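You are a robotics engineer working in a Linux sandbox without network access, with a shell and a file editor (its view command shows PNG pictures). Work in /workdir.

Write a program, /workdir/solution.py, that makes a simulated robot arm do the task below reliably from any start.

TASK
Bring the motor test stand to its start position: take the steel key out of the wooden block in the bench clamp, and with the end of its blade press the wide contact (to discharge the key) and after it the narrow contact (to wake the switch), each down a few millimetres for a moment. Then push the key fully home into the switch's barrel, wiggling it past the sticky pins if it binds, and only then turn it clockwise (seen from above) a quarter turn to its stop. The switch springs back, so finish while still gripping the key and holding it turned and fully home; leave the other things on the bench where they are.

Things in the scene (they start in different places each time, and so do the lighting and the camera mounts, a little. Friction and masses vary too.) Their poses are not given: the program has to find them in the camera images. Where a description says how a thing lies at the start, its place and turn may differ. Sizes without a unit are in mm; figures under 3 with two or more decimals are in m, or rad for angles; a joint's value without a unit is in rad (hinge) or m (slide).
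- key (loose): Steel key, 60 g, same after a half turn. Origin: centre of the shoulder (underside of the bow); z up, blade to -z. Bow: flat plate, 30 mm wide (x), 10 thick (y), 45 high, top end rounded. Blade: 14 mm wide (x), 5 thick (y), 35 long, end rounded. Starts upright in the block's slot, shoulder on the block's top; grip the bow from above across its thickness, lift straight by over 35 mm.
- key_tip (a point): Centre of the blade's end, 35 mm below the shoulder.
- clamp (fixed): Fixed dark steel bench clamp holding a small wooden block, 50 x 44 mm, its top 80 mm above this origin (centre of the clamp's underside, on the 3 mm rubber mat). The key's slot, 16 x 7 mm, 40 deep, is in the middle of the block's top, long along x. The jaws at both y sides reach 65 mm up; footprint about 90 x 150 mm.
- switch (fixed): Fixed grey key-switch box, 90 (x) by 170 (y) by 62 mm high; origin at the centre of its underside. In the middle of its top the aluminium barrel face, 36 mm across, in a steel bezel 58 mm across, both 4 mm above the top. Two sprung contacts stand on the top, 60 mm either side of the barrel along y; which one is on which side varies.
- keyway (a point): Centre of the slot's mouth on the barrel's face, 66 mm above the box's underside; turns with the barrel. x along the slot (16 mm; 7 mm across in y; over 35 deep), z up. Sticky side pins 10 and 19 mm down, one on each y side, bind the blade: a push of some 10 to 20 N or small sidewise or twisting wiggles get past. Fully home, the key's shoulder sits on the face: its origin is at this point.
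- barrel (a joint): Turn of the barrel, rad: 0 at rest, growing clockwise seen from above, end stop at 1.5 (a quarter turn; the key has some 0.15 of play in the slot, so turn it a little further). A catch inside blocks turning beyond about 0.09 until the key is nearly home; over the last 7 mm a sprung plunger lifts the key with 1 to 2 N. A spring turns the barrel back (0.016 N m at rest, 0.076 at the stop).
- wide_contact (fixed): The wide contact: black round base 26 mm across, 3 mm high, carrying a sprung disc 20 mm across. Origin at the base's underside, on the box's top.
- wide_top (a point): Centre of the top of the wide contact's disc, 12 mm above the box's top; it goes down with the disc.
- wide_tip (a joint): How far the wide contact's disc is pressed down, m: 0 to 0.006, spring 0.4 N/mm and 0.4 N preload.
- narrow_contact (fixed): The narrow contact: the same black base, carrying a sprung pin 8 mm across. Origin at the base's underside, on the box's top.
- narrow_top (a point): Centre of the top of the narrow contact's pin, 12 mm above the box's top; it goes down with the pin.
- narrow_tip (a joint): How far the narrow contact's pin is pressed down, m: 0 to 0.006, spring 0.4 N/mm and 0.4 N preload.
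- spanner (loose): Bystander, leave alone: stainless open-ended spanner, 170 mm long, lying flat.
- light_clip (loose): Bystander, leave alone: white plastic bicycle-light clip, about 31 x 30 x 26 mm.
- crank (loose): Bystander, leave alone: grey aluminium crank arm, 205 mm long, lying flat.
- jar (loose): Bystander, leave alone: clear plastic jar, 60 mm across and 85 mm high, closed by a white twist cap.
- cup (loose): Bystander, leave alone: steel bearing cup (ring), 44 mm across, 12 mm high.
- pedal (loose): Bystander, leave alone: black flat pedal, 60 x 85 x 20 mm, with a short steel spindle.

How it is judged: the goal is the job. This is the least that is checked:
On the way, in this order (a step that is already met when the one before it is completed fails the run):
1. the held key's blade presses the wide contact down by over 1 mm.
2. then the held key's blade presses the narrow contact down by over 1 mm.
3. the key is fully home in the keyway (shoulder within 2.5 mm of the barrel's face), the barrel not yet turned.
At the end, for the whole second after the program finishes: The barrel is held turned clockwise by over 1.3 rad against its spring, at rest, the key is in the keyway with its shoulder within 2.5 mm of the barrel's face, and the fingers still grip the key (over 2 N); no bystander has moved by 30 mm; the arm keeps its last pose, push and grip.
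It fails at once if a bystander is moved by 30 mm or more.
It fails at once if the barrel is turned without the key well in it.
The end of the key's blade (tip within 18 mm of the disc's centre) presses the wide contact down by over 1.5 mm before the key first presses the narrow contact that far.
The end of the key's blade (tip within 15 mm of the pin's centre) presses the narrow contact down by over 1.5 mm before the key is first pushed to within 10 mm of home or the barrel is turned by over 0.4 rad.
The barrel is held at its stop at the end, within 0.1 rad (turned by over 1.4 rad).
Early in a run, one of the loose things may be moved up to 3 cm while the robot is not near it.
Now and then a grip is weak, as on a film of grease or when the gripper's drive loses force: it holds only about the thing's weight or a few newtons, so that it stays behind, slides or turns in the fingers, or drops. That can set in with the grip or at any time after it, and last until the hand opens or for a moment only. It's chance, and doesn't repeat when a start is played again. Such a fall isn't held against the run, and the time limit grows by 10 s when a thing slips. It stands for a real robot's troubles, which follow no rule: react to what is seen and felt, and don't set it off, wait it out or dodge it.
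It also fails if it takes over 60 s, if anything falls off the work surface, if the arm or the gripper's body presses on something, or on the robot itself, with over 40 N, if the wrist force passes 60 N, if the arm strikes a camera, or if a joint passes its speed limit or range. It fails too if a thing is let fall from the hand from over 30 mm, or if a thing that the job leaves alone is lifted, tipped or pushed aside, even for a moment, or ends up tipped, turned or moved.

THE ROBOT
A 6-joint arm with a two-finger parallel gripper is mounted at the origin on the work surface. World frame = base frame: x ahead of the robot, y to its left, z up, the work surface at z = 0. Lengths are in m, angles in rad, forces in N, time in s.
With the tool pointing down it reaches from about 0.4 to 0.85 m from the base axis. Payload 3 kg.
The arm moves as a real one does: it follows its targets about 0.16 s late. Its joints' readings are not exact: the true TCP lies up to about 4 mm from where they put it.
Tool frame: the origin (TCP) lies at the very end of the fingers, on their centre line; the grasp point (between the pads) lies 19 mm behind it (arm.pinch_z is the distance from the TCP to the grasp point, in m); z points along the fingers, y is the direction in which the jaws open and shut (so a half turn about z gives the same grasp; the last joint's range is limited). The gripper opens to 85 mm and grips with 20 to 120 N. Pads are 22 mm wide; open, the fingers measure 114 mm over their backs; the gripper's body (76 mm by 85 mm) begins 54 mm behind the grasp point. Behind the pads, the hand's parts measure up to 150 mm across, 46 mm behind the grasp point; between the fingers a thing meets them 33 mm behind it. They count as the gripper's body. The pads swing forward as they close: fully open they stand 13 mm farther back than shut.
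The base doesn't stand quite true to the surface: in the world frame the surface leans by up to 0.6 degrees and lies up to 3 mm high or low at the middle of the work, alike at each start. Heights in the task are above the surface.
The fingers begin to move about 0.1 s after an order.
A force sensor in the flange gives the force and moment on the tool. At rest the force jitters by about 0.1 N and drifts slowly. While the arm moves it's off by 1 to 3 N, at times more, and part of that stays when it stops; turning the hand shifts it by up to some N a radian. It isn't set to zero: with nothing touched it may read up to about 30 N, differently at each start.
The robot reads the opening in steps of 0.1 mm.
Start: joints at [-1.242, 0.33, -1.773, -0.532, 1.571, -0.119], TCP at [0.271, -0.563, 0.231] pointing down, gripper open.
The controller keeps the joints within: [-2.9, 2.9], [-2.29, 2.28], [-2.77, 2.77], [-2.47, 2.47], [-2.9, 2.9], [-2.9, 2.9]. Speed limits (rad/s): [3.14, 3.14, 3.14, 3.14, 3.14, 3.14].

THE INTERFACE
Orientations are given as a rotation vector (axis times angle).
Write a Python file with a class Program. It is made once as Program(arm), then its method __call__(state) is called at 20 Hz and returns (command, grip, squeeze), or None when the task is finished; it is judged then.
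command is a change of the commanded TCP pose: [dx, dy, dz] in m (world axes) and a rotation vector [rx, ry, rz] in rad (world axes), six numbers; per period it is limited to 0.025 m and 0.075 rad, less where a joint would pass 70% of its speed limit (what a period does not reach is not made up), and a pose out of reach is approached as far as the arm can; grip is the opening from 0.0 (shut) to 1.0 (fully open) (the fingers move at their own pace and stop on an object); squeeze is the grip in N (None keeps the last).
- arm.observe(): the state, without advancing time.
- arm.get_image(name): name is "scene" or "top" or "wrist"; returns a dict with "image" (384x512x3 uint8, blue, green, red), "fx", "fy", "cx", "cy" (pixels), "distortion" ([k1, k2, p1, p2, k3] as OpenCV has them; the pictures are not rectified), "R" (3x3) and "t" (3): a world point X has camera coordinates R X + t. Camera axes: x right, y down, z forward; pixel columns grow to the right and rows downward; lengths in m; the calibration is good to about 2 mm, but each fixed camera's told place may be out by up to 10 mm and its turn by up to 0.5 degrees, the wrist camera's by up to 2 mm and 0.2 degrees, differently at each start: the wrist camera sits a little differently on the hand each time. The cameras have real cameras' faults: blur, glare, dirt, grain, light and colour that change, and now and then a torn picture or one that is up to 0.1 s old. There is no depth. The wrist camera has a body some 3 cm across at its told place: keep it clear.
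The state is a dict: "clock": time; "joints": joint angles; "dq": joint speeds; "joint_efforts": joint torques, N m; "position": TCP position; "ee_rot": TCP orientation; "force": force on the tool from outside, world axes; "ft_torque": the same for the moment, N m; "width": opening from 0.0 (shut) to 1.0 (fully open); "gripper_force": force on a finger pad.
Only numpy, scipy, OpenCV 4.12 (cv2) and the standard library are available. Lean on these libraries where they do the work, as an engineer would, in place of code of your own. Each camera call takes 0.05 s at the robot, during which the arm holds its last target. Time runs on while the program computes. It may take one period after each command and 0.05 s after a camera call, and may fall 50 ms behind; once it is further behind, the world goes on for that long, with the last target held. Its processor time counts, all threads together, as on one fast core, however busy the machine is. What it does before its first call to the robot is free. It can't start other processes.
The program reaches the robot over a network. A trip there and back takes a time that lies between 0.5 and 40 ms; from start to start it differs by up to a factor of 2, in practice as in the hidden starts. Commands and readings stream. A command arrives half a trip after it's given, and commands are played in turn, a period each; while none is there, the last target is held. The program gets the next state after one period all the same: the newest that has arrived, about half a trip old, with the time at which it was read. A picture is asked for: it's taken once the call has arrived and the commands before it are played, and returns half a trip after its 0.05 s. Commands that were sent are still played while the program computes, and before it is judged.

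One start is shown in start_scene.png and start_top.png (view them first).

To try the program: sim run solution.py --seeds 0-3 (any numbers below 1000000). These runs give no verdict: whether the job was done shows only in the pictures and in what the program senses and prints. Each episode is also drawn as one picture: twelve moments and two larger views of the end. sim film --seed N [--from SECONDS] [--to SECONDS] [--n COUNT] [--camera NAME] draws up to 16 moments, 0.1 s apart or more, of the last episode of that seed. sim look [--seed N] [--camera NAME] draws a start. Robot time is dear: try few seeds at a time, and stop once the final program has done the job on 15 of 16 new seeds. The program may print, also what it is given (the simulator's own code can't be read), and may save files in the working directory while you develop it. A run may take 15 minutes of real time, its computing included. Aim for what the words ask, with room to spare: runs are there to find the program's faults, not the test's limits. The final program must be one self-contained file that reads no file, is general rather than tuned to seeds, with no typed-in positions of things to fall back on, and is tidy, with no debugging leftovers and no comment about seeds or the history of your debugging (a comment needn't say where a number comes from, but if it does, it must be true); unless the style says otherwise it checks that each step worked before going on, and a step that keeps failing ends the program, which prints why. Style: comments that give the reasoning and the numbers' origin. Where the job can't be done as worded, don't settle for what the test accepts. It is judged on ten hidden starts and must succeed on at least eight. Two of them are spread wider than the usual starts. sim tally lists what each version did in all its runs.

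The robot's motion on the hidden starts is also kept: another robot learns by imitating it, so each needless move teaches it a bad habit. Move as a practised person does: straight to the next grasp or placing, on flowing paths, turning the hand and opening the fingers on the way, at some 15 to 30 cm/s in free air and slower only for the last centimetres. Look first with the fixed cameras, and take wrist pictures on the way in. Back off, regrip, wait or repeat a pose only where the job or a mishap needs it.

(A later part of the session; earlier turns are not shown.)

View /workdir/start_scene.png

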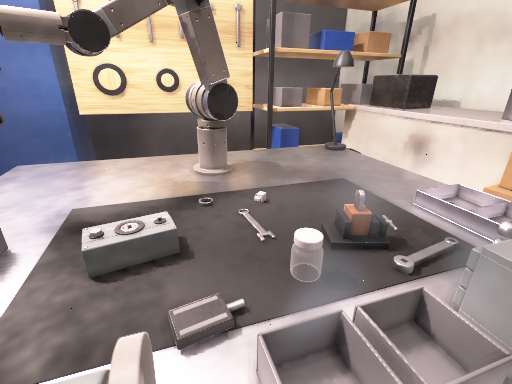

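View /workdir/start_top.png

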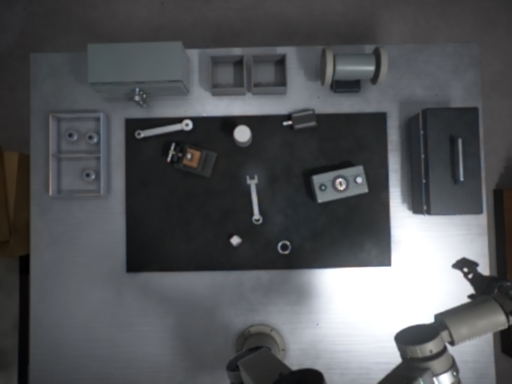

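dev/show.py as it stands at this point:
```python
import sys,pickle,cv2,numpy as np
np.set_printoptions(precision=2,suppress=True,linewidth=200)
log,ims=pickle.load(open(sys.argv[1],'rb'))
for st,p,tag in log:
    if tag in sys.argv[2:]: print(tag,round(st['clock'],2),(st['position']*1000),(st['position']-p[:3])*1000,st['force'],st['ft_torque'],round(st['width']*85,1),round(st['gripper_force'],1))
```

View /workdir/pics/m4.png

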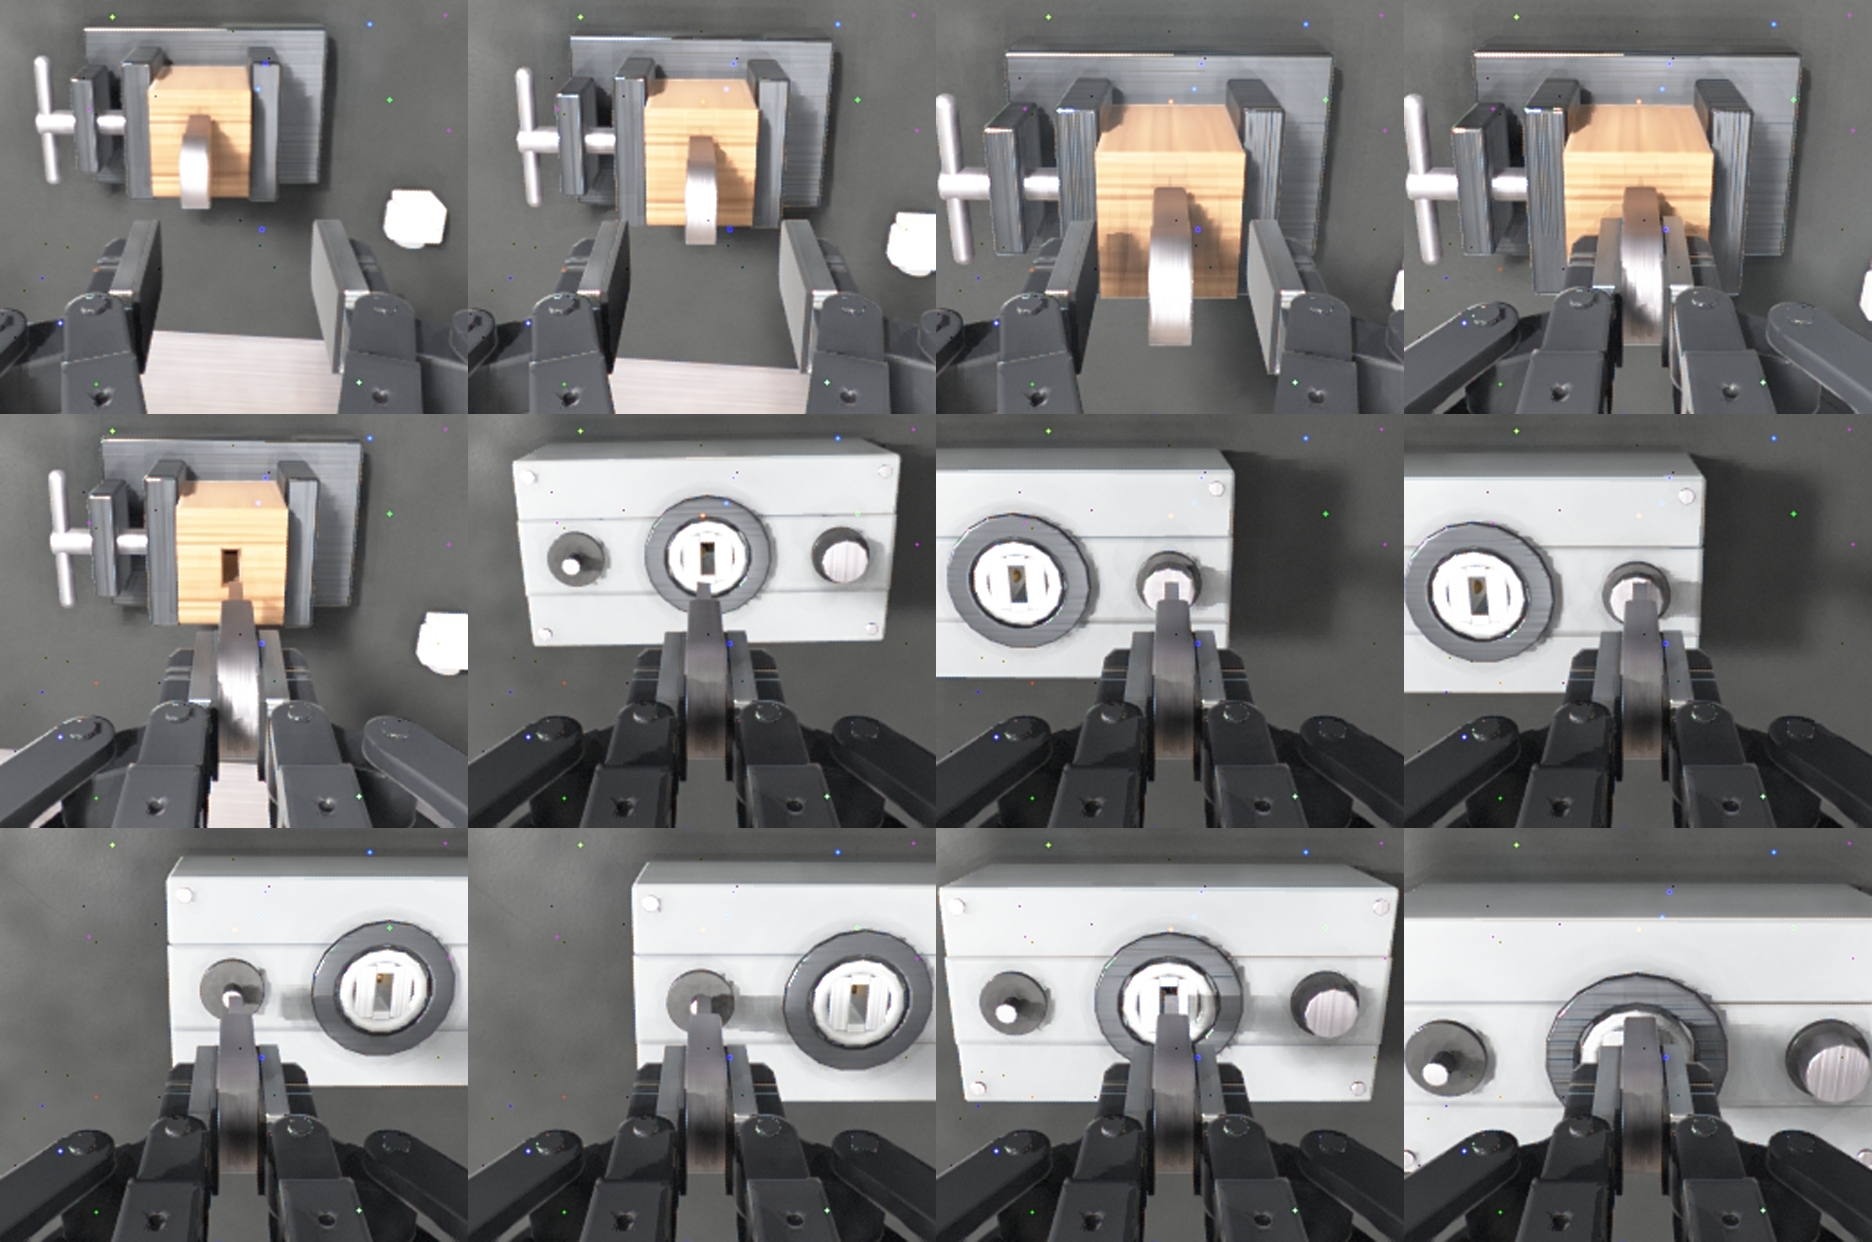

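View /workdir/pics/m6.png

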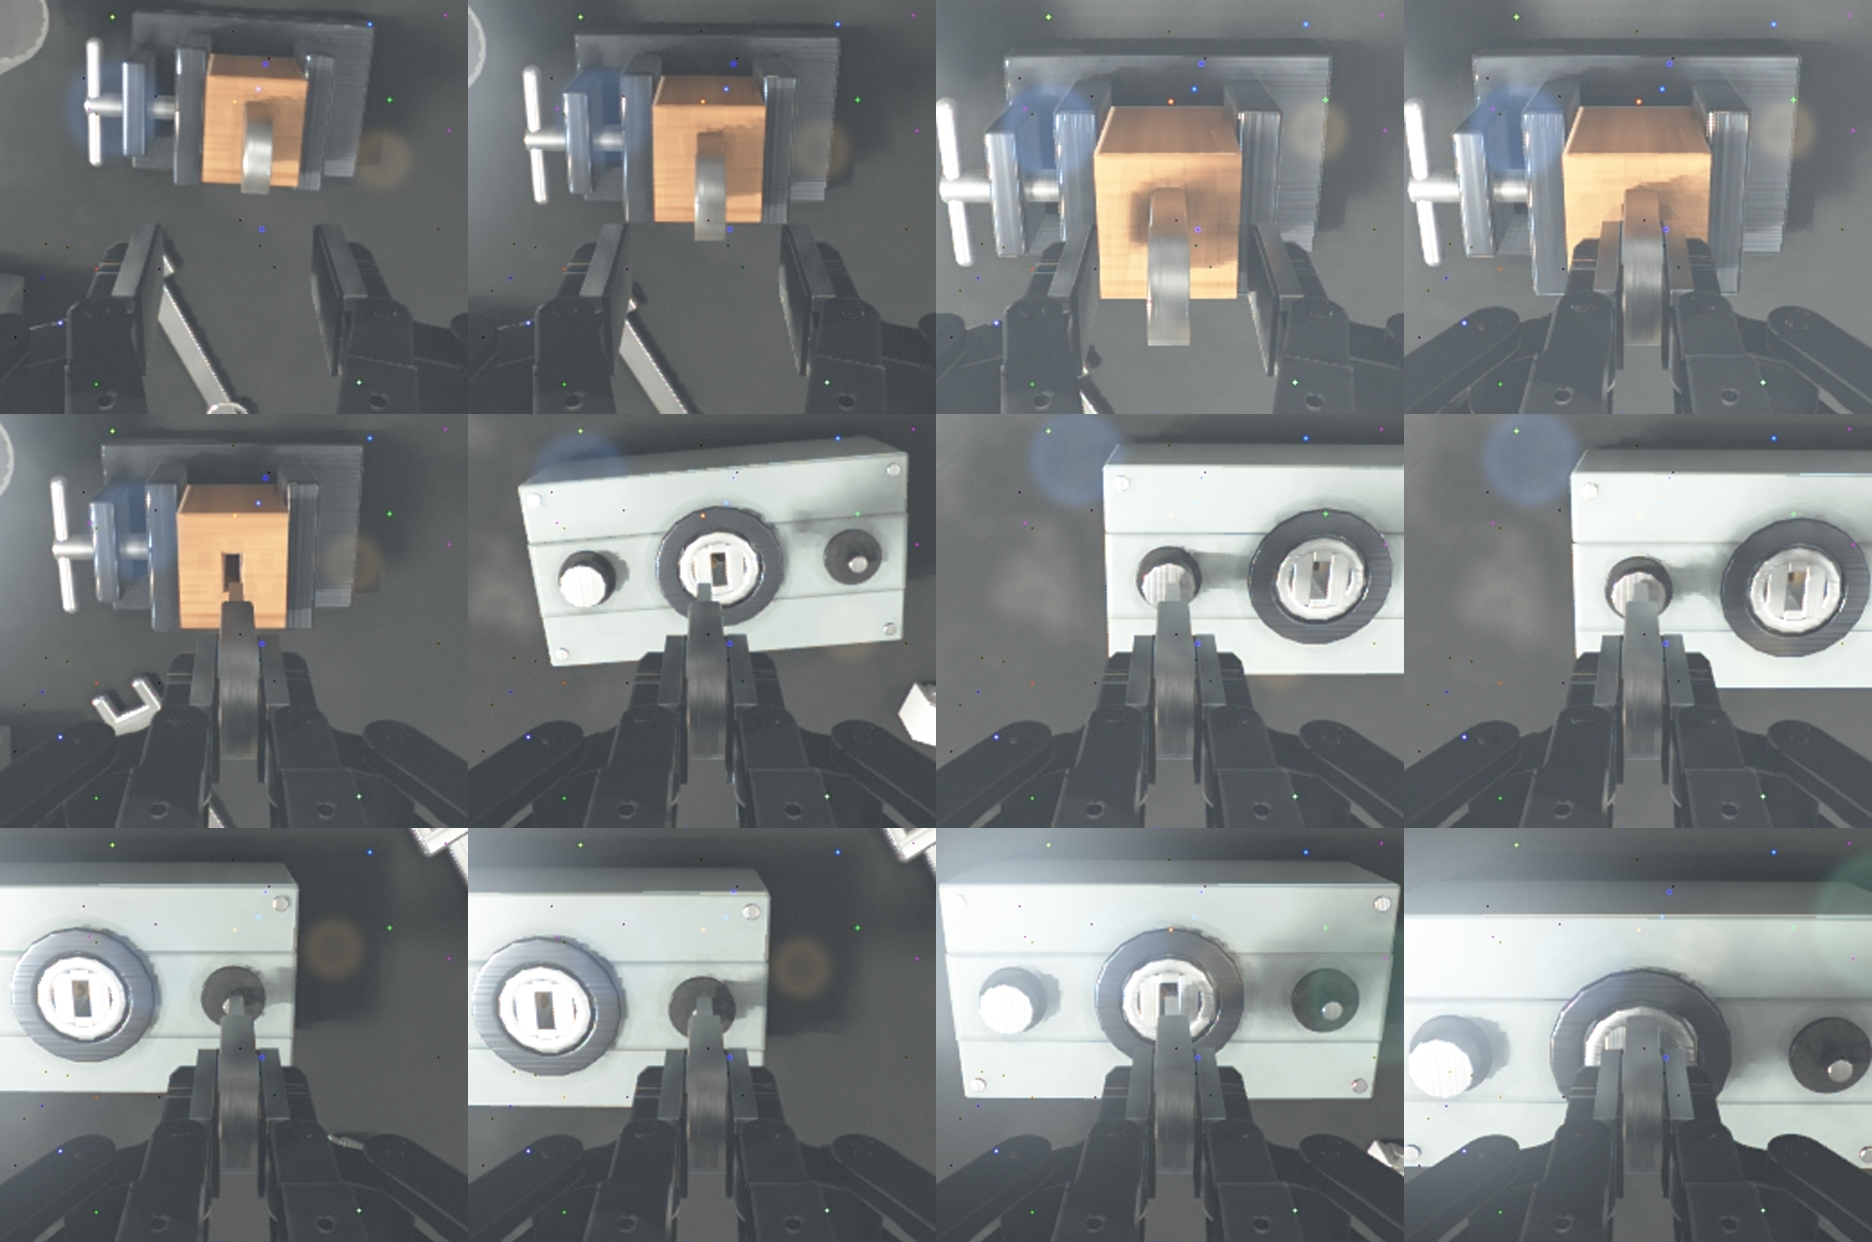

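```bash
cd /workdir; python3 -c "import matplotlib; print(matplotlib.__version__)"; python3 -c "
import pickle,numpy as np
from scipy.spatial.transform import Rotation as Rot
np.set_printoptions(precision=2,suppress=True,linewidth=220)
log,ims=pickle.load(open('data/p_43777.pkl','rb'))
for a,b in((4.6,6),(7.1,8.8),(15,16.7),(19,20.6)):
  q0=None
  for st,p,tag in log:
    if a<st['clock']<b:
      if q0 is None:q0=st['joints'];print(q0)
      R=Rot.from_rotvec(st['ee_rot']).as_matrix()
      print(tag,round(st['clock'],2),(st['position']-p[:3])*1000,(st['joints']-q0)[:4]*1000,st['dq'][1:4]*1000,st['joint_efforts'][1:4],R[:2,2]*1000)
"; python3 dev/show.py data/p_63200.pkl lift insert | awk 'NR%2==0'
```

```text
[ 0.34  0.2  -2.3  -0.94  1.57  0.25]
reach 4.62 [ 3.16 -0.41  6.86] [0. 0. 0. 0.] [ 129.27  -80.78 -184.09] [ -0.84   2.36 -13.15] [4.89 1.76]
reach 4.77 [ 1.33 -0.02  2.97] [  2.     9.78  -6.94 -13.98] [ 26.8  -25.07 -40.25] [ -0.08   1.89 -13.22] [2.31 0.84]
reach 4.82 [ 1.02 -0.01  3.86] [  2.22  10.8   -7.94 -15.57] [ 15.56 -16.46 -23.  ] [  0.36   1.72 -13.26] [1.91 0.7 ]
reach 4.87 [ 0.77 -0.04  6.12] [  2.3   11.27  -8.63 -16.42] [ 10.28 -12.82 -17.16] [  1.01   1.54 -13.38] [1.61 0.58]
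reach 4.92 [ 0.52 -0.04  9.59] [  2.43  11.96  -9.25 -17.41] [ 17.81 -13.96 -28.4 ] [  2.15   1.26 -13.62] [1.31 0.49]
reach 4.97 [ 0.34 -0.07 13.99] [  2.45  13.46 -10.1  -19.62] [ 44.6  -20.59 -62.04] [  3.7    0.89 -13.98] [1.19 0.43]
reach 5.02 [ 0.22 -0.13 18.74] [  2.38  16.75 -11.46 -24.22] [  89.95  -34.41 -123.73] [  5.37   0.5  -14.37] [1.14 0.39]
reach 5.07 [ 0.11 -0.12 23.13] [  2.39  22.75 -13.6  -32.31] [ 150.41  -52.35 -201.31] [  6.82   0.13 -14.75] [1.09 0.4 ]
reach 5.12 [-0.   -0.1  26.51] [  2.43  31.95 -16.7  -44.51] [ 218.96  -70.97 -286.11] [  7.76  -0.15 -15.04] [0.99 0.39]
reach 5.17 [-0.07 -0.11 28.4 ] [  2.4   44.54 -20.62 -60.85] [ 283.69  -85.49 -367.26] [  7.79  -0.27 -15.17] [0.82 0.33]
reach 5.22 [-0.09 -0.08 28.56] [  2.46  60.2  -25.15 -80.95] [ 339.28  -94.15 -432.24] [  7.34  -0.46 -15.2 ] [0.75 0.27]
reach 5.27 [-0.06 -0.07 26.89] [   2.41   78.35  -29.92 -103.71] [ 378.7   -97.44 -474.44] [  6.07  -0.55 -15.05] [0.6  0.22]
reach 5.32 [-0.04 -0.04 23.71] [   2.43   97.72  -34.66 -127.72] [ 393.13  -92.21 -484.1 ] [  4.15  -0.63 -14.76] [0.51 0.19]
reach 5.37 [-0.01 -0.02 19.44] [   2.44  117.17  -39.02 -151.43] [ 381.04  -82.84 -459.98] [  1.87  -0.69 -14.38] [0.42 0.13]
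reach 5.42 [-0.04 -0.01 14.68] [   2.48  135.4   -42.8  -173.15] [ 343.38  -68.03 -406.98] [ -0.47  -0.79 -13.98] [0.14 0.04]
reach 5.47 [-0.04 -0.02 10.26] [   2.46  151.12  -45.81 -191.76] [ 284.71  -52.21 -333.7 ] [ -2.5   -0.94 -13.6 ] [ 0.03 -0.  ]
reach 5.52 [-0.05 -0.03  6.72] [   2.46  163.6   -48.04 -206.38] [ 215.95  -37.09 -250.56] [ -3.95  -1.12 -13.3 ] [-0.05 -0.07]
reach 5.57 [-0.07 -0.06  4.17] [   2.38  172.58  -49.64 -216.86] [ 144.98  -25.01 -169.09] [ -4.6   -1.31 -13.12] [-0.15 -0.04]
reach 5.62 [-0.08 -0.02  2.57] [   2.46  178.36  -50.56 -223.61] [  87.57  -15.13 -101.72] [ -4.4   -1.53 -13.1 ] [-0.12 -0.01]
reach 5.67 [-0.08 -0.02  1.62] [   2.48  181.75  -51.1  -227.52] [ 48.28  -8.64 -58.27] [ -3.78  -1.75 -13.16] [-0.11 -0.06]
reach 5.72 [-0.04 -0.03  1.17] [   2.43  183.51  -51.39 -229.77] [ 25.39  -3.72 -32.49] [ -3.23  -1.91 -13.21] [0.04 0.05]
close 5.77 [-0.03 -0.02  0.93] [   2.46  184.47  -51.58 -231.01] [ 13.75  -3.16 -15.53] [ -2.88  -2.   -13.25] [0.17 0.  ]
close 5.91 [-0.03 -0.    0.7 ] [   2.46  185.32  -51.75 -232.11] [ 1.97 -0.31 -4.  ] [ -2.54  -2.07 -13.29] [0.21 0.13]
close 5.96 [-0.03 -0.03  0.68] [   2.42  185.39  -51.78 -232.19] [ 0.95 -0.38 -1.74] [ -2.52  -2.07 -13.29] [0.21 0.07]
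[ 0.34  0.39 -2.36 -1.18  1.57  0.26]
lift 7.11 [ 0.05  0.02 -1.13] [0. 0. 0. 0.] [ 0.15 -0.45 -1.06] [-1.75 -2.37 -8.65] [0.65 0.26]
lift 7.16 [ 0.06  0.01 -3.51] [-0.02 -0.01  0.02  0.04] [ 0.35 -0.14  0.01] [-3.46 -2.27 -8.13] [0.64 0.26]
lift 7.21 [ 0.05  0.   -7.12] [-0.04 -0.02 -0.01  0.02] [-0.24 -0.81  0.76] [-11.65  -1.72  -6.29] [0.63 0.27]
lift 7.26 [  0.05   0.01 -11.95] [-0.03 -0.06 -0.01  0.06] [-0.08  0.02  1.46] [-33.78  -0.13  -1.34] [0.64 0.26]
lift 7.31 [ -0.    -0.02 -17.89] [-0.05 -0.25  0.07  0.64] [-36.54  -2.41  68.24] [-65.2    3.25   5.68] [0.33 0.17]
lift 7.36 [ -1.04  -0.25 -24.29] [ 0.12 -4.77  0.02  8.76] [-141.28   -0.71  228.24] [-68.48   9.36   3.72] [-3.17 -0.86]
lift 7.41 [ -1.85  -0.48 -29.38] [  0.25 -14.3    0.12  20.2 ] [-234.51   -0.12  244.11] [-65.36  18.11   7.  ] [-4.86 -1.47]
lift 7.46 [ -2.24  -0.6  -32.93] [  0.31 -27.84   1.12  34.82] [-302.76   48.41  346.73] [-65.58  20.14   8.45] [-4.93 -1.55]
lift 7.51 [ -2.28  -0.61 -34.97] [  0.28 -44.54   4.2   54.71] [-364.18   72.69  443.16] [-65.13  20.76   8.24] [-5.05 -1.55]
lift 7.56 [ -2.39  -0.64 -35.43] [  0.31 -63.96   8.25  78.67] [-409.26   92.18  509.46] [-64.19  22.04   7.91] [-5.49 -1.75]
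lift 7.61 [ -2.44  -0.68 -34.19] [  0.29 -85.11  13.28 105.28] [-434.9   108.12  551.08] [-62.52  23.4    7.48] [-5.88 -1.91]
lift 7.66 [ -2.48  -0.72 -31.36] [   0.25 -106.97   19.02  133.2 ] [-434.46  118.83  561.73] [-60.42  24.67   6.88] [-6.18 -2.04]
lift 7.71 [ -2.79  -0.85 -27.58] [   0.28 -128.25   24.8   161.36] [-411.4    93.61  569.52] [-56.95  29.29   4.92] [-7.16 -2.56]
lift 7.76 [ -3.85  -1.22 -23.86] [   0.3  -147.65   29.53  188.81] [-365.21  103.94  506.32] [-57.67  33.86   2.12] [-10.3   -3.64]
lift 7.81 [ -4.05  -1.29 -19.19] [   0.28 -164.56   34.98  211.73] [-309.59  108.4   413.37] [-55.21  33.07   2.32] [-10.83  -3.83]
lift 7.86 [ -3.97  -1.28 -14.69] [   0.28 -178.51   40.03  230.37] [-245.15   91.88  334.47] [-53.4   32.78   2.15] [-10.48  -3.75]
lift 7.91 [ -3.89  -1.23 -11.14] [   0.29 -189.13   44.29  245.08] [-185.97   84.98  258.93] [-53.92  34.09   1.89] [-10.33  -3.64]
lift 7.96 [-3.42 -1.08 -8.  ] [   0.27 -197.26   48.37  256.04] [-135.78   77.42  177.75] [-52.93  33.6    1.59] [-9.15 -3.26]
carry 8.01 [-2.81 -0.77 -5.51] [   0.29 -202.84   51.7   263.12] [-89.9   57.25 108.82] [-52.74  33.47   1.71] [-7.44 -2.61]
carry 8.16 [-1.64  0.15 -1.74] [   0.28 -210.11   56.74  271.41] [-22.78  18.27  21.54] [-53.98  34.12   1.86] [-3.63 -1.33]
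carry 8.21 [-1.79  1.49 -1.14] [   0.31 -211.03   57.57  272.31] [-14.67  13.55  13.78] [-54.17  34.22   1.87] [-2.83 -1.05]
carry 8.26 [-2.34  3.89 -0.73] [   0.27 -211.57   58.18  272.82] [-10.12   9.87   7.69] [-54.31  34.25   1.88] [-2.23 -0.8 ]
carry 8.31 [-3.43  7.62 -0.37] [   0.3  -212.11   58.51  273.07] [-8.45  3.77  5.64] [-54.48  34.22   1.87] [-1.65 -0.59]
carry 8.36 [-5.09 12.8  -0.13] [   0.27 -212.51   58.68  273.23] [-8.73 -0.39  1.46] [-54.67  34.12   1.86] [-1.27 -0.41]
carry 8.41 [-7.16 19.19  0.13] [  -0.42 -213.07   58.66  273.33] [-13.99  -0.15   0.03] [-54.74  32.15   1.76] [-0.85 -0.3 ]
carry 8.46 [-9.03 25.88  0.54] [  -3.9  -213.87   58.64  273.29] [-18.28   1.24   0.25] [-54.9   28.14   1.39] [-0.08  0.01]
carry 8.51 [-10.71  32.71   1.1 ] [ -10.1  -214.97   58.64  273.32] [-26.23   0.37  -0.51] [-55.01  21.66   0.71] [0.93 0.35]
carry 8.56 [-12.08  39.35   1.83] [ -19.19 -216.43   58.6   273.29] [-33.17  -0.49  -1.28] [-54.99  12.55  -0.3 ] [2.31 0.78]
carry 8.61 [-13.01  45.4    2.74] [ -31.36 -218.19   58.67  273.32] [-38.12  -0.39  -0.06] [-54.86   0.9   -1.66] [4.03 1.28]
carry 8.66 [-14.17  50.26   3.1 ] [ -46.54 -220.2    57.14  273.3 ] [-39.92 -57.64   2.07] [-53.92   1.79  -3.1 ] [4.52 1.42]
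carry 8.71 [-15.54  53.75   2.85] [ -64.4  -222.18   54.24  273.31] [-37.52 -55.73   0.27] [-54.32   2.66  -4.22] [3.67 1.04]
carry 8.76 [-16.49  56.21   2.67] [ -84.58 -224.05   51.63  273.33] [-34.21 -47.18   1.11] [-53.92   2.68  -5.25] [2.95 0.8 ]
[-0.54  0.6  -1.74 -0.76  1.57 -0.21]
hover 15.04 [-15.28 -47.62   2.83] [0. 0. 0. 0.] [-29.8  -91.94 -62.21] [-76.31   4.51 -13.64] [-1.16  0.66]
hover 15.09 [-13.27 -41.72   2.58] [16.72 -1.23 -4.23 -2.95] [-20.85 -76.45 -55.3 ] [-76.07   4.59 -13.57] [-1.21  0.69]
hover 15.14 [-10.84 -34.56   2.3 ] [32.83 -2.08 -7.63 -5.46] [-13.87 -59.47 -48.51] [-75.93   4.5  -13.62] [-1.26  0.66]
hover 15.19 [ -8.31 -26.95   2.  ] [ 47.44  -2.64 -10.57  -8.1 ] [ -7.69 -52.25 -53.72] [-75.77   4.53 -13.62] [-1.03  0.56]
hover 15.24 [ -5.92 -19.65   1.7 ] [ 59.91  -2.92 -12.95 -10.58] [ -4.56 -41.33 -43.31] [-75.77   4.65 -13.46] [-0.7   0.37]
hover 15.29 [ -3.92 -13.26   1.34] [ 70.08  -2.99 -14.79 -12.43] [ -0.53 -30.3  -31.58] [-75.84   4.71 -13.47] [-0.62  0.34]
hover 15.34 [-2.37 -8.41  1.14] [ 77.7   -3.04 -16.   -13.82] [ -1.17 -20.97 -22.46] [-75.59   4.72 -13.49] [-0.41  0.25]
hover 15.39 [-1.35 -4.98  0.93] [ 83.06  -3.01 -16.88 -14.72] [ -0.59 -14.11 -16.02] [-75.27   4.66 -13.48] [-0.43  0.22]
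hover 15.44 [-0.69 -2.88  0.87] [ 86.37  -3.05 -17.44 -15.43] [ -0.28  -9.23 -11.78] [-75.05   4.6  -13.47] [-0.26  0.13]
hover 15.49 [-0.34 -1.68  0.77] [ 88.23  -3.   -17.81 -15.89] [ 0.05 -5.91 -7.6 ] [-74.88   4.56 -13.47] [-0.22  0.14]
hover 15.54 [-0.17 -1.05  0.72] [ 89.21  -3.   -18.07 -16.2 ] [ 0.17 -5.45 -4.75] [-74.73   4.53 -13.47] [-0.17  0.1 ]
hover 15.59 [-0.08 -0.78  0.72] [ 89.64  -3.01 -18.2  -16.44] [ 0.55 -2.64 -2.13] [-74.58   4.5  -13.47] [-0.08  0.04]
hover 15.64 [-0.02 -0.59  0.71] [ 89.92  -3.   -18.31 -16.61] [-0.04 -2.7  -3.24] [-74.44   4.5  -13.47] [-0.01  0.05]
press 15.69 [-0.02 -0.5   1.19] [ 90.06  -3.02 -18.43 -16.73] [-0.29 -1.91 -2.53] [-74.29   4.5  -13.48] [-0.01  0.02]
press 15.84 [-0.01 -0.4   1.64] [ 90.21  -2.98 -18.6  -16.94] [ 0.44 -1.12 -1.89] [-73.85   4.49 -13.47] [-0.01  0.01]
press 15.89 [ 0.01 -0.35  2.15] [ 90.3   -2.99 -18.6  -16.99] [-0.8  -1.04 -1.19] [-73.15   4.46 -13.53] [ 0.02 -0.04]
press 15.94 [ 0.02 -0.36  2.66] [ 90.3   -2.96 -18.7  -17.26] [ 0.56 -3.26 -9.56] [-69.59   4.45 -13.63] [ 0.15 -0.12]
press 15.99 [ 0.09 -0.39  3.23] [ 90.3   -2.97 -18.88 -17.92] [  0.03  -3.99 -17.16] [-64.11   4.44 -13.62] [ 0.6 -0.3]
press 16.04 [ 0.18 -0.42  3.85] [ 90.31  -3.   -19.18 -18.93] [ -0.98  -5.26 -22.09] [-57.23   4.43 -13.59] [ 1.29 -0.59]
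press 16.09 [ 0.33 -0.44  4.5 ] [ 90.39  -2.99 -19.44 -20.12] [  0.25  -5.94 -24.93] [-49.08   4.43 -13.58] [ 2.09 -1.04]
press 16.14 [ 0.44 -0.51  5.14] [ 90.35  -2.99 -19.76 -21.33] [ -0.28  -5.44 -24.89] [-39.72   4.43 -13.57] [ 2.91 -1.39]
press 16.19 [ 0.58 -0.55  5.77] [ 90.39  -2.98 -20.11 -22.62] [ -0.02  -6.64 -25.33] [-29.14   4.44 -13.57] [ 3.76 -1.76]
press 16.24 [ 0.69 -0.59  6.4 ] [ 90.42  -2.98 -20.47 -23.87] [  0.53  -6.01 -26.55] [-17.35   4.42 -13.56] [ 4.54 -2.18]
press 16.29 [ 0.85 -0.68  6.98] [ 90.39  -2.76 -20.73 -25.34] [ 20.49  -3.48 -30.98] [-12.41   3.35 -13.24] [ 5.45 -2.6 ]
press 16.34 [ 0.84 -0.64  6.72] [ 90.44  -1.3  -21.   -26.74] [ 36.09  -8.83 -23.75] [-14.93   4.15 -13.42] [ 5.14 -2.48]
press 16.39 [ 0.62 -0.55  5.98] [ 90.42   0.67 -21.47 -27.91] [ 39.98  -7.89 -25.01] [-15.66   4.41 -13.6 ] [ 4.   -1.92]
press 16.44 [ 0.47 -0.48  5.34] [ 90.42   2.6  -21.83 -29.2 ] [ 37.57  -7.22 -26.91] [-15.94   4.42 -13.6 ] [ 3.09 -1.49]
press 16.49 [ 0.35 -0.42  4.79] [ 90.41   4.4  -22.2  -30.53] [ 34.71  -7.24 -26.25] [-16.02   4.38 -13.59] [ 2.36 -1.08]
press 16.54 [ 0.26 -0.38  4.36] [ 90.42   6.06 -22.53 -31.87] [ 31.94  -6.49 -27.1 ] [-16.07   4.34 -13.58] [ 1.75 -0.85]
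press 16.59 [ 0.22 -0.36  4.05] [ 90.41   7.58 -22.81 -33.24] [ 29.01  -7.56 -26.82] [-16.09   4.3  -13.58] [ 1.37 -0.63]
press 16.64 [ 0.17 -0.34  3.78] [ 90.41   9.01 -23.09 -34.54] [ 26.88  -4.47 -27.6 ] [-16.1    4.27 -13.57] [ 0.99 -0.48]
press 16.69 [ 0.14 -0.31  3.62] [ 90.43  10.28 -23.44 -35.94] [ 24.94  -6.39 -28.11] [-16.11   4.24 -13.57] [ 0.8  -0.37]
[-0.54  0.62 -1.74 -0.79  1.57 -0.21]
insert 19.03 [ 0.   -0.19  1.11] [0. 0. 0. 0.] [ 0.8  -1.22 -1.42] [-16.79  36.32 -13.47] [-0.08  0.07]
insert 19.18 [ 0.04 -0.22  1.61] [-0.01  0.08  0.08 -0.09] [0.69 0.07 0.43] [-16.78  36.32 -13.47] [-0.    0.01]
insert 19.23 [ 0.02 -0.24  2.08] [-0.04  0.13  0.07 -0.13] [ 1.16 -0.25 -1.74] [-16.53  36.24 -13.52] [-0.05 -0.01]
insert 19.27 [ 0.06 -0.22  2.54] [-0.    0.26  0.05 -0.37] [  7.57   1.33 -10.02] [-16.2   35.76 -13.58] [0.07 0.01]
insert 19.32 [ 0.13 -0.3   2.88] [-0.03  0.76  0.08 -1.08] [ 11.95  -0.73 -16.16] [-16.25  34.94 -13.57] [ 0.24 -0.16]
insert 19.38 [ 0.2  -0.3   3.08] [-0.01  1.51  0.02 -1.99] [ 16.17  -0.12 -20.05] [-16.37  33.85 -13.57] [ 0.37 -0.17]
insert 19.43 [ 0.32 -0.4   3.32] [-0.03  2.33  0.08 -3.11] [ 17.97  -1.32 -25.74] [-16.47  32.51 -13.57] [ 0.67 -0.36]
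insert 19.48 [ 0.41 -0.45  3.45] [-0.03  3.28  0.03 -4.34] [ 18.67   0.33 -23.29] [-16.54  30.97 -13.56] [ 0.85 -0.48]
insert 19.52 [ 0.55 -0.53  3.61] [-0.02  4.26  0.09 -5.59] [ 19.27  -0.49 -26.53] [-16.58  29.23 -13.56] [ 1.14 -0.65]
insert 19.57 [ 0.64 -0.59  3.74] [-0.03  5.25  0.07 -6.82] [ 20.08   0.08 -25.45] [-16.61  27.28 -13.56] [ 1.34 -0.76]
insert 19.62 [ 0.76 -0.65  3.88] [-0.02  6.23  0.03 -8.17] [ 18.87  -0.23 -26.46] [-16.64  25.14 -13.56] [ 1.61 -0.94]
insert 19.68 [ 0.89 -0.75  4.05] [-0.04  7.23  0.1  -9.46] [ 19.47   1.88 -26.37] [-16.65  22.79 -13.56] [ 1.91 -1.15]
insert 19.73 [ 1.01 -0.78  4.15] [  0.01   8.27   0.06 -10.78] [ 20.14  -0.99 -25.97] [-16.68  20.26 -13.56] [ 2.14 -1.24]
insert 19.77 [ 1.1  -0.88  4.3 ] [ -0.05   9.22   0.04 -12.05] [ 21.12   0.32 -25.51] [-16.7   17.54 -13.55] [ 2.37 -1.42]
insert 19.82 [ 1.23 -0.9   4.42] [  0.01  10.26   0.03 -13.38] [ 20.56  -0.18 -26.41] [-16.72  14.64 -13.56] [ 2.63 -1.53]
insert 19.88 [ 1.35 -0.99  4.56] [  0.03  11.28   0.08 -14.65] [ 20.67  -0.52 -26.56] [-16.74  11.53 -13.56] [ 2.86 -1.75]
insert 19.93 [ 1.45 -1.06  4.68] [ -0.02  12.29   0.04 -15.97] [ 19.83   0.1  -27.63] [-16.75   8.25 -13.56] [ 3.12 -1.83]
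insert 19.98 [ 1.56 -1.14  4.8 ] [ -0.02  13.32   0.06 -17.29] [ 19.44   1.07 -25.05] [-16.78   4.78 -13.56] [ 3.36 -2.03]
insert 20.02 [ 1.68 -1.2   4.93] [ -0.01  14.35   0.06 -18.6 ] [ 19.74   0.03 -24.91] [-16.8    1.13 -13.57] [ 3.63 -2.13]
insert 20.07 [ 1.52 -1.06  4.76] [  0.04  15.29  -0.74 -19.99] [ 20.51 -28.05 -24.81] [-16.39   3.75 -13.33] [ 3.34 -1.93]
insert 20.12 [ 1.11 -0.86  4.28] [ -0.01  16.34  -1.98 -21.18] [ 22.26 -23.58 -22.66] [-16.99   4.21 -13.65] [ 2.37 -1.41]
insert 20.18 [ 0.83 -0.68  3.96] [ -0.01  17.36  -2.96 -22.44] [ 20.59 -17.99 -25.86] [-16.95   4.11 -13.62] [ 1.75 -1.  ]
insert 20.23 [ 0.64 -0.6   3.73] [ -0.03  18.44  -3.66 -23.73] [ 19.35 -12.82 -25.73] [-16.83   4.01 -13.56] [ 1.31 -0.79]
insert 20.27 [ 0.48 -0.53  3.57] [ -0.07  19.43  -4.38 -25.09] [ 19.76 -10.67 -23.91] [-16.62   4.04 -13.61] [ 1.02 -0.59]
insert 20.32 [ 0.38 -0.4   3.43] [  0.01  20.44  -4.93 -26.3 ] [ 20.79 -11.99 -24.71] [-16.73   4.22 -13.74] [ 0.71 -0.42]
insert 20.38 [ 0.3  -0.4   3.38] [ -0.04  21.42  -5.36 -27.57] [ 20.3  -11.08 -21.92] [-16.75   4.35 -13.76] [ 0.59 -0.35]
insert 20.43 [ 0.19 -0.3   3.21] [  0.01  22.5   -5.89 -28.78] [ 21.29  -9.34 -25.19] [-17.09   4.46 -13.93] [ 0.25 -0.17]
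insert 20.48 [ 0.13 -0.31  3.15] [ -0.03  23.55  -6.27 -30.11] [ 20.02  -7.45 -27.13] [-17.     4.27 -13.79] [ 0.14 -0.13]
insert 20.52 [ 0.13 -0.28  3.13] [ -0.03  24.6   -6.58 -31.47] [ 20.51  -6.93 -28.19] [-16.96   4.2  -13.77] [ 0.18 -0.06]
insert 20.57 [ 0.12 -0.26  3.11] [  0.01  25.64  -6.9  -32.79] [ 21.23  -5.45 -26.02] [-16.97   4.15 -13.75] [ 0.12 -0.09]
lift 6.1 [ 632.15 -136.     92.19] [ 0.14 -0.09  0.12] [ 1.93  5.13 -5.3 ] [ 1.6  -0.49  0.02] 9.0 61.8
lift 6.2 [ 632.16 -135.99   92.18] [ 0.15 -0.09 -3.58] [ 2.08  5.14 -5.39] [ 1.6  -0.5   0.02] 9.0 61.8
lift 6.3 [ 632.14 -135.99   92.15] [  0.13  -0.09 -12.06] [ 2.02  5.05 -5.47] [ 1.61 -0.49  0.02] 9.0 61.8
lift 6.4 [ 632.11 -135.98   92.35] [  0.11  -0.07 -24.5 ] [  2.01   4.55 -13.9 ] [ 1.53 -0.59  0.02] 9.0 60.7
lift 6.5 [ 630.86 -135.58   96.1 ] [ -1.15   0.33 -35.05] [ 17.64  -1.84 -16.49] [ 0.38 -3.99  0.01] 9.0 60.2
lift 6.6 [ 630.07 -135.32  105.46] [ -1.93   0.59 -38.33] [ 18.    -3.41 -17.17] [ 0.02 -4.36 -0.01] 9.0 60.1
lift 6.7 [ 629.98 -135.38  118.02] [ -2.03   0.53 -34.22] [ 14.06  -2.94 -16.21] [-0.12 -3.35 -0.  ] 9.0 60.5
lift 6.8 [ 629.29 -135.17  129.81] [ -2.72   0.73 -26.12] [  0.78  -1.37 -12.82] [ 0.2  -0.07  0.01] 9.0 60.9
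lift 6.9 [ 629.26 -135.14  140.02] [ -2.75   0.76 -16.48] [ -0.69  -2.09 -12.48] [ 0.2  -0.07  0.01] 9.0 60.9
insert 16.93 [547.4  136.74 119.59] [ 0.01 -0.18  1.12] [ -0.61  -2.64 -12.53] [ 0.17 -0.09  0.02] 9.0 60.9
insert 17.12 [547.41 136.76 119.56] [ 0.02 -0.16  2.09] [ -0.37  -2.76 -12.79] [ 0.17 -0.11 -0.01] 9.0 60.9
insert 17.23 [547.25 136.77 119.07] [-0.13 -0.15  2.6 ] [ -0.36  -2.24 -12.55] [ 0.17 -0.1  -0.01] 9.0 60.9
insert 17.32 [546.93 136.69 117.9 ] [-0.45 -0.23  2.42] [ -0.3   -1.91 -12.25] [ 0.17 -0.09  0.03] 9.0 60.9
insert 17.43 [546.53 136.69 116.48] [-0.85 -0.23  2.  ] [ -0.29  -2.08 -13.05] [ 0.18 -0.09  0.02] 9.0 60.9
insert 17.52 [547.45 136.76 116.37] [ 0.06 -0.16  2.9 ] [ -0.12  -2.05 -12.62] [ 0.18 -0.11  0.01] 9.0 60.9
insert 17.62 [548.11 136.88 116.  ] [ 0.72 -0.04  3.53] [  0.05  -2.43 -12.29] [ 0.17 -0.1   0.02] 9.0 60.9
insert 17.73 [548.7  136.93 115.53] [1.31 0.01 4.05] [ -0.37  -2.27 -12.4 ] [ 0.17 -0.09  0.01] 9.0 60.9
insert 17.82 [549.19 136.97 114.97] [1.8  0.05 4.5 ] [ -0.26  -1.82 -12.27] [ 0.17 -0.1   0.01] 9.0 60.9
insert 17.93 [548.88 136.93 113.74] [1.49 0.01 4.26] [ -0.61  -2.17 -12.37] [ 0.19 -0.1   0.  ] 9.0 60.9
insert 18.02 [548.23 136.85 112.17] [ 0.84 -0.07  3.69] [ -0.08  -2.5  -11.96] [ 0.18 -0.08  0.02] 9.0 60.9
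insert 18.12 [547.9  136.83 110.92] [ 0.51 -0.1   3.44] [ -0.11  -1.79 -11.99] [ 0.17 -0.09  0.01] 9.0 60.9
insert 18.23 [547.72 136.82 109.79] [ 0.34 -0.11  3.32] [  0.63  -2.08 -11.58] [ 0.1  -0.17  0.02] 9.0 60.9
insert 18.32 [547.67 136.79 108.75] [ 0.29 -0.13  3.27] [  0.9   -2.05 -11.42] [ 0.06 -0.32  0.01] 9.0 60.9
insert 18.43 [547.63 136.81 107.73] [ 0.24 -0.11  3.26] [  0.95  -2.41 -11.46] [-0.   -0.42  0.01] 9.0 60.9
insert 18.52 [547.61 136.78 106.71] [ 0.22 -0.14  3.24] [  1.62  -2.44 -12.16] [-0.04 -0.55  0.02] 9.0 60.9
insert 18.62 [547.56 136.76 105.67] [ 0.17 -0.16  3.19] [  2.03  -3.03 -11.7 ] [-0.09 -0.64  0.01] 9.0 61.0
insert 18.73 [547.58 136.78 104.68] [ 0.19 -0.14  3.2 ] [  2.74  -3.21 -11.49] [-0.12 -0.71  0.01] 9.0 61.0
insert 18.82 [547.57 136.75 103.7 ] [ 0.19 -0.17  3.22] [ 2.16 -3.94 -9.68] [-0.38 -0.59 -0.  ] 9.0 61.3
insert 18.93 [547.63 136.78 102.82] [ 0.24 -0.14  3.35] [ 1.53 -4.03 -8.47] [-0.41 -0.47 -0.01] 9.0 61.5
insert 19.02 [547.62 136.76 101.76] [ 0.23 -0.16  3.29] [ 2.41 -3.63 -9.43] [-0.28 -0.78 -0.  ] 9.0 61.4
insert 19.12 [547.56 136.76 100.68] [ 0.18 -0.16  3.21] [ 3.39 -3.68 -9.76] [-0.25 -0.95 -0.01] 9.0 61.3
insert 19.23 [547.54 136.76  99.66] [ 0.16 -0.17  3.18] [ 3.99 -3.49 -9.55] [-0.23 -1.03  0.01] 9.0 61.3
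insert 19.32 [547.54 136.77  98.65] [ 0.15 -0.15  3.17] [ 4.4  -3.36 -9.59] [-0.22 -1.13  0.01] 9.0 61.2
insert 19.43 [547.53 136.73  97.63] [ 0.14 -0.19  3.15] [  4.9   -3.82 -10.23] [-0.23 -1.2   0.01] 9.0 61.2
insert 19.52 [547.62 136.76  96.76] [ 0.23 -0.16  3.28] [ 2.66 -4.64 -5.01] [-0.45 -0.75 -0.  ] 9.0 62.0
insert 19.62 [547.84 136.81  96.09] [ 0.45 -0.12  3.61] [ 0.33 -2.61 -2.99] [ 0.09 -0.29 -0.01] 9.0 62.2
insert 19.73 [547.68 136.81  94.9 ] [ 0.29 -0.12  3.42] [ 3.27 -2.88 -6.48] [ 0.14 -0.91  0.02] 9.0 61.7
insert 19.82 [547.62 136.8   93.77] [ 0.24 -0.13  3.3 ] [ 4.84 -2.41 -8.61] [ 0.13 -1.2   0.01] 9.0 61.3
insert 19.93 [547.57 136.78  92.68] [ 0.18 -0.14  3.2 ] [ 5.8  -2.34 -9.59] [ 0.11 -1.49  0.03] 9.0 61.3
insert 20.02 [547.57 136.77  91.67] [ 0.19 -0.15  3.19] [ 6.37 -2.64 -9.78] [ 0.08 -1.56  0.02] 9.0 61.2
insert 20.12 [547.58 136.75  90.66] [ 0.2  -0.17  3.18] [  6.17  -3.42 -10.21] [-0.04 -1.55  0.  ] 9.0 61.2
insert 20.23 [547.6  136.77  89.69] [ 0.22 -0.16  3.21] [  6.26  -3.04 -10.03] [-0.07 -1.58  0.02] 9.0 61.3
insert 20.32 [547.61 136.8   88.7 ] [ 0.22 -0.12  3.23] [ 6.37 -3.63 -9.38] [-0.08 -1.59 -0.01] 9.0 61.3
insert 20.43 [547.64 136.76  87.72] [ 0.26 -0.17  3.24] [ 6.39 -3.62 -9.22] [-0.07 -1.6   0.01] 9.0 61.3
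insert 20.52 [547.65 136.76  86.74] [ 0.27 -0.16  3.26] [ 6.51 -3.67 -9.76] [-0.11 -1.63  0.01] 9.0 61.3
insert 20.62 [547.69 136.78  85.77] [ 0.3  -0.14  3.29] [ 6.18 -3.65 -8.92] [-0.13 -1.56  0.03] 9.0 61.5
insert 20.73 [547.69 136.76  84.78] [ 0.3  -0.16  3.31] [ 6.6  -3.62 -8.59] [-0.13 -1.54  0.  ] 9.0 61.5
insert 20.82 [547.69 136.76  83.8 ] [ 0.31 -0.16  3.33] [ 5.98 -3.84 -8.41] [-0.16 -1.53 -0.  ] 9.0 61.5
insert 20.93 [547.73 136.78  82.85] [ 0.35 -0.15  3.37] [ 6.36 -3.52 -8.19] [-0.17 -1.54  0.01] 9.0 61.5
insert 21.02 [547.77 136.79  81.88] [ 0.38 -0.13  3.4 ] [ 6.59 -3.03 -7.54] [-0.16 -1.5   0.  ] 9.0 61.6
insert 21.12 [547.77 136.77  80.87] [ 0.38 -0.15  3.4 ] [ 6.37 -3.55 -7.88] [-0.16 -1.52  0.02] 9.0 61.6
insert 21.23 [547.79 136.77  79.91] [ 0.41 -0.15  3.43] [ 5.63 -3.77 -7.44] [-0.18 -1.47  0.02] 9.0 61.6
insert 21.32 [547.97 136.77  79.13] [ 0.59 -0.15  3.65] [ 3.14 -4.53 -0.46] [-0.33 -0.71  0.01] 9.0 62.7
insert 21.43 [548.44 136.84  78.84] [ 1.05 -0.08  3.86] [-5.02 -5.44 13.21] [-0.49  1.16  0.03] 9.0 64.8
insert 21.52 [549.02 136.84  78.69] [ 1.64 -0.08  3.72] [-9.11 -5.25 24.09] [-0.44  2.    0.02] 9.0 66.2
insert 21.62 [549.46 136.79  78.63] [ 2.08 -0.13  3.66] [-10.32  -6.37  28.69] [-0.69  2.25  0.01] 9.0 67.0
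insert 21.73 [549.56 136.79  78.58] [ 2.18 -0.13  3.61] [-10.54  -6.63  30.43] [-0.7   2.29  0.03] 9.0 67.3
insert 21.82 [549.66 136.79  78.62] [ 2.27 -0.13  3.64] [-7.86 -6.72 28.98] [-0.67  1.75 -0.01] 9.0 67.3
insert 21.93 [549.63 136.78  78.58] [ 2.24 -0.15  3.61] [-8.36 -6.72 29.34] [-0.71  1.82  0.01] 9.0 67.3
Traceback (most recent call last):
  File "<string>", line 1, in <module>
    import matplotlib; print(matplotlib.__version__)
    ^^^^^^^^^^^^^^^^^
ModuleNotFoundError: No module named 'matplotlib'
```

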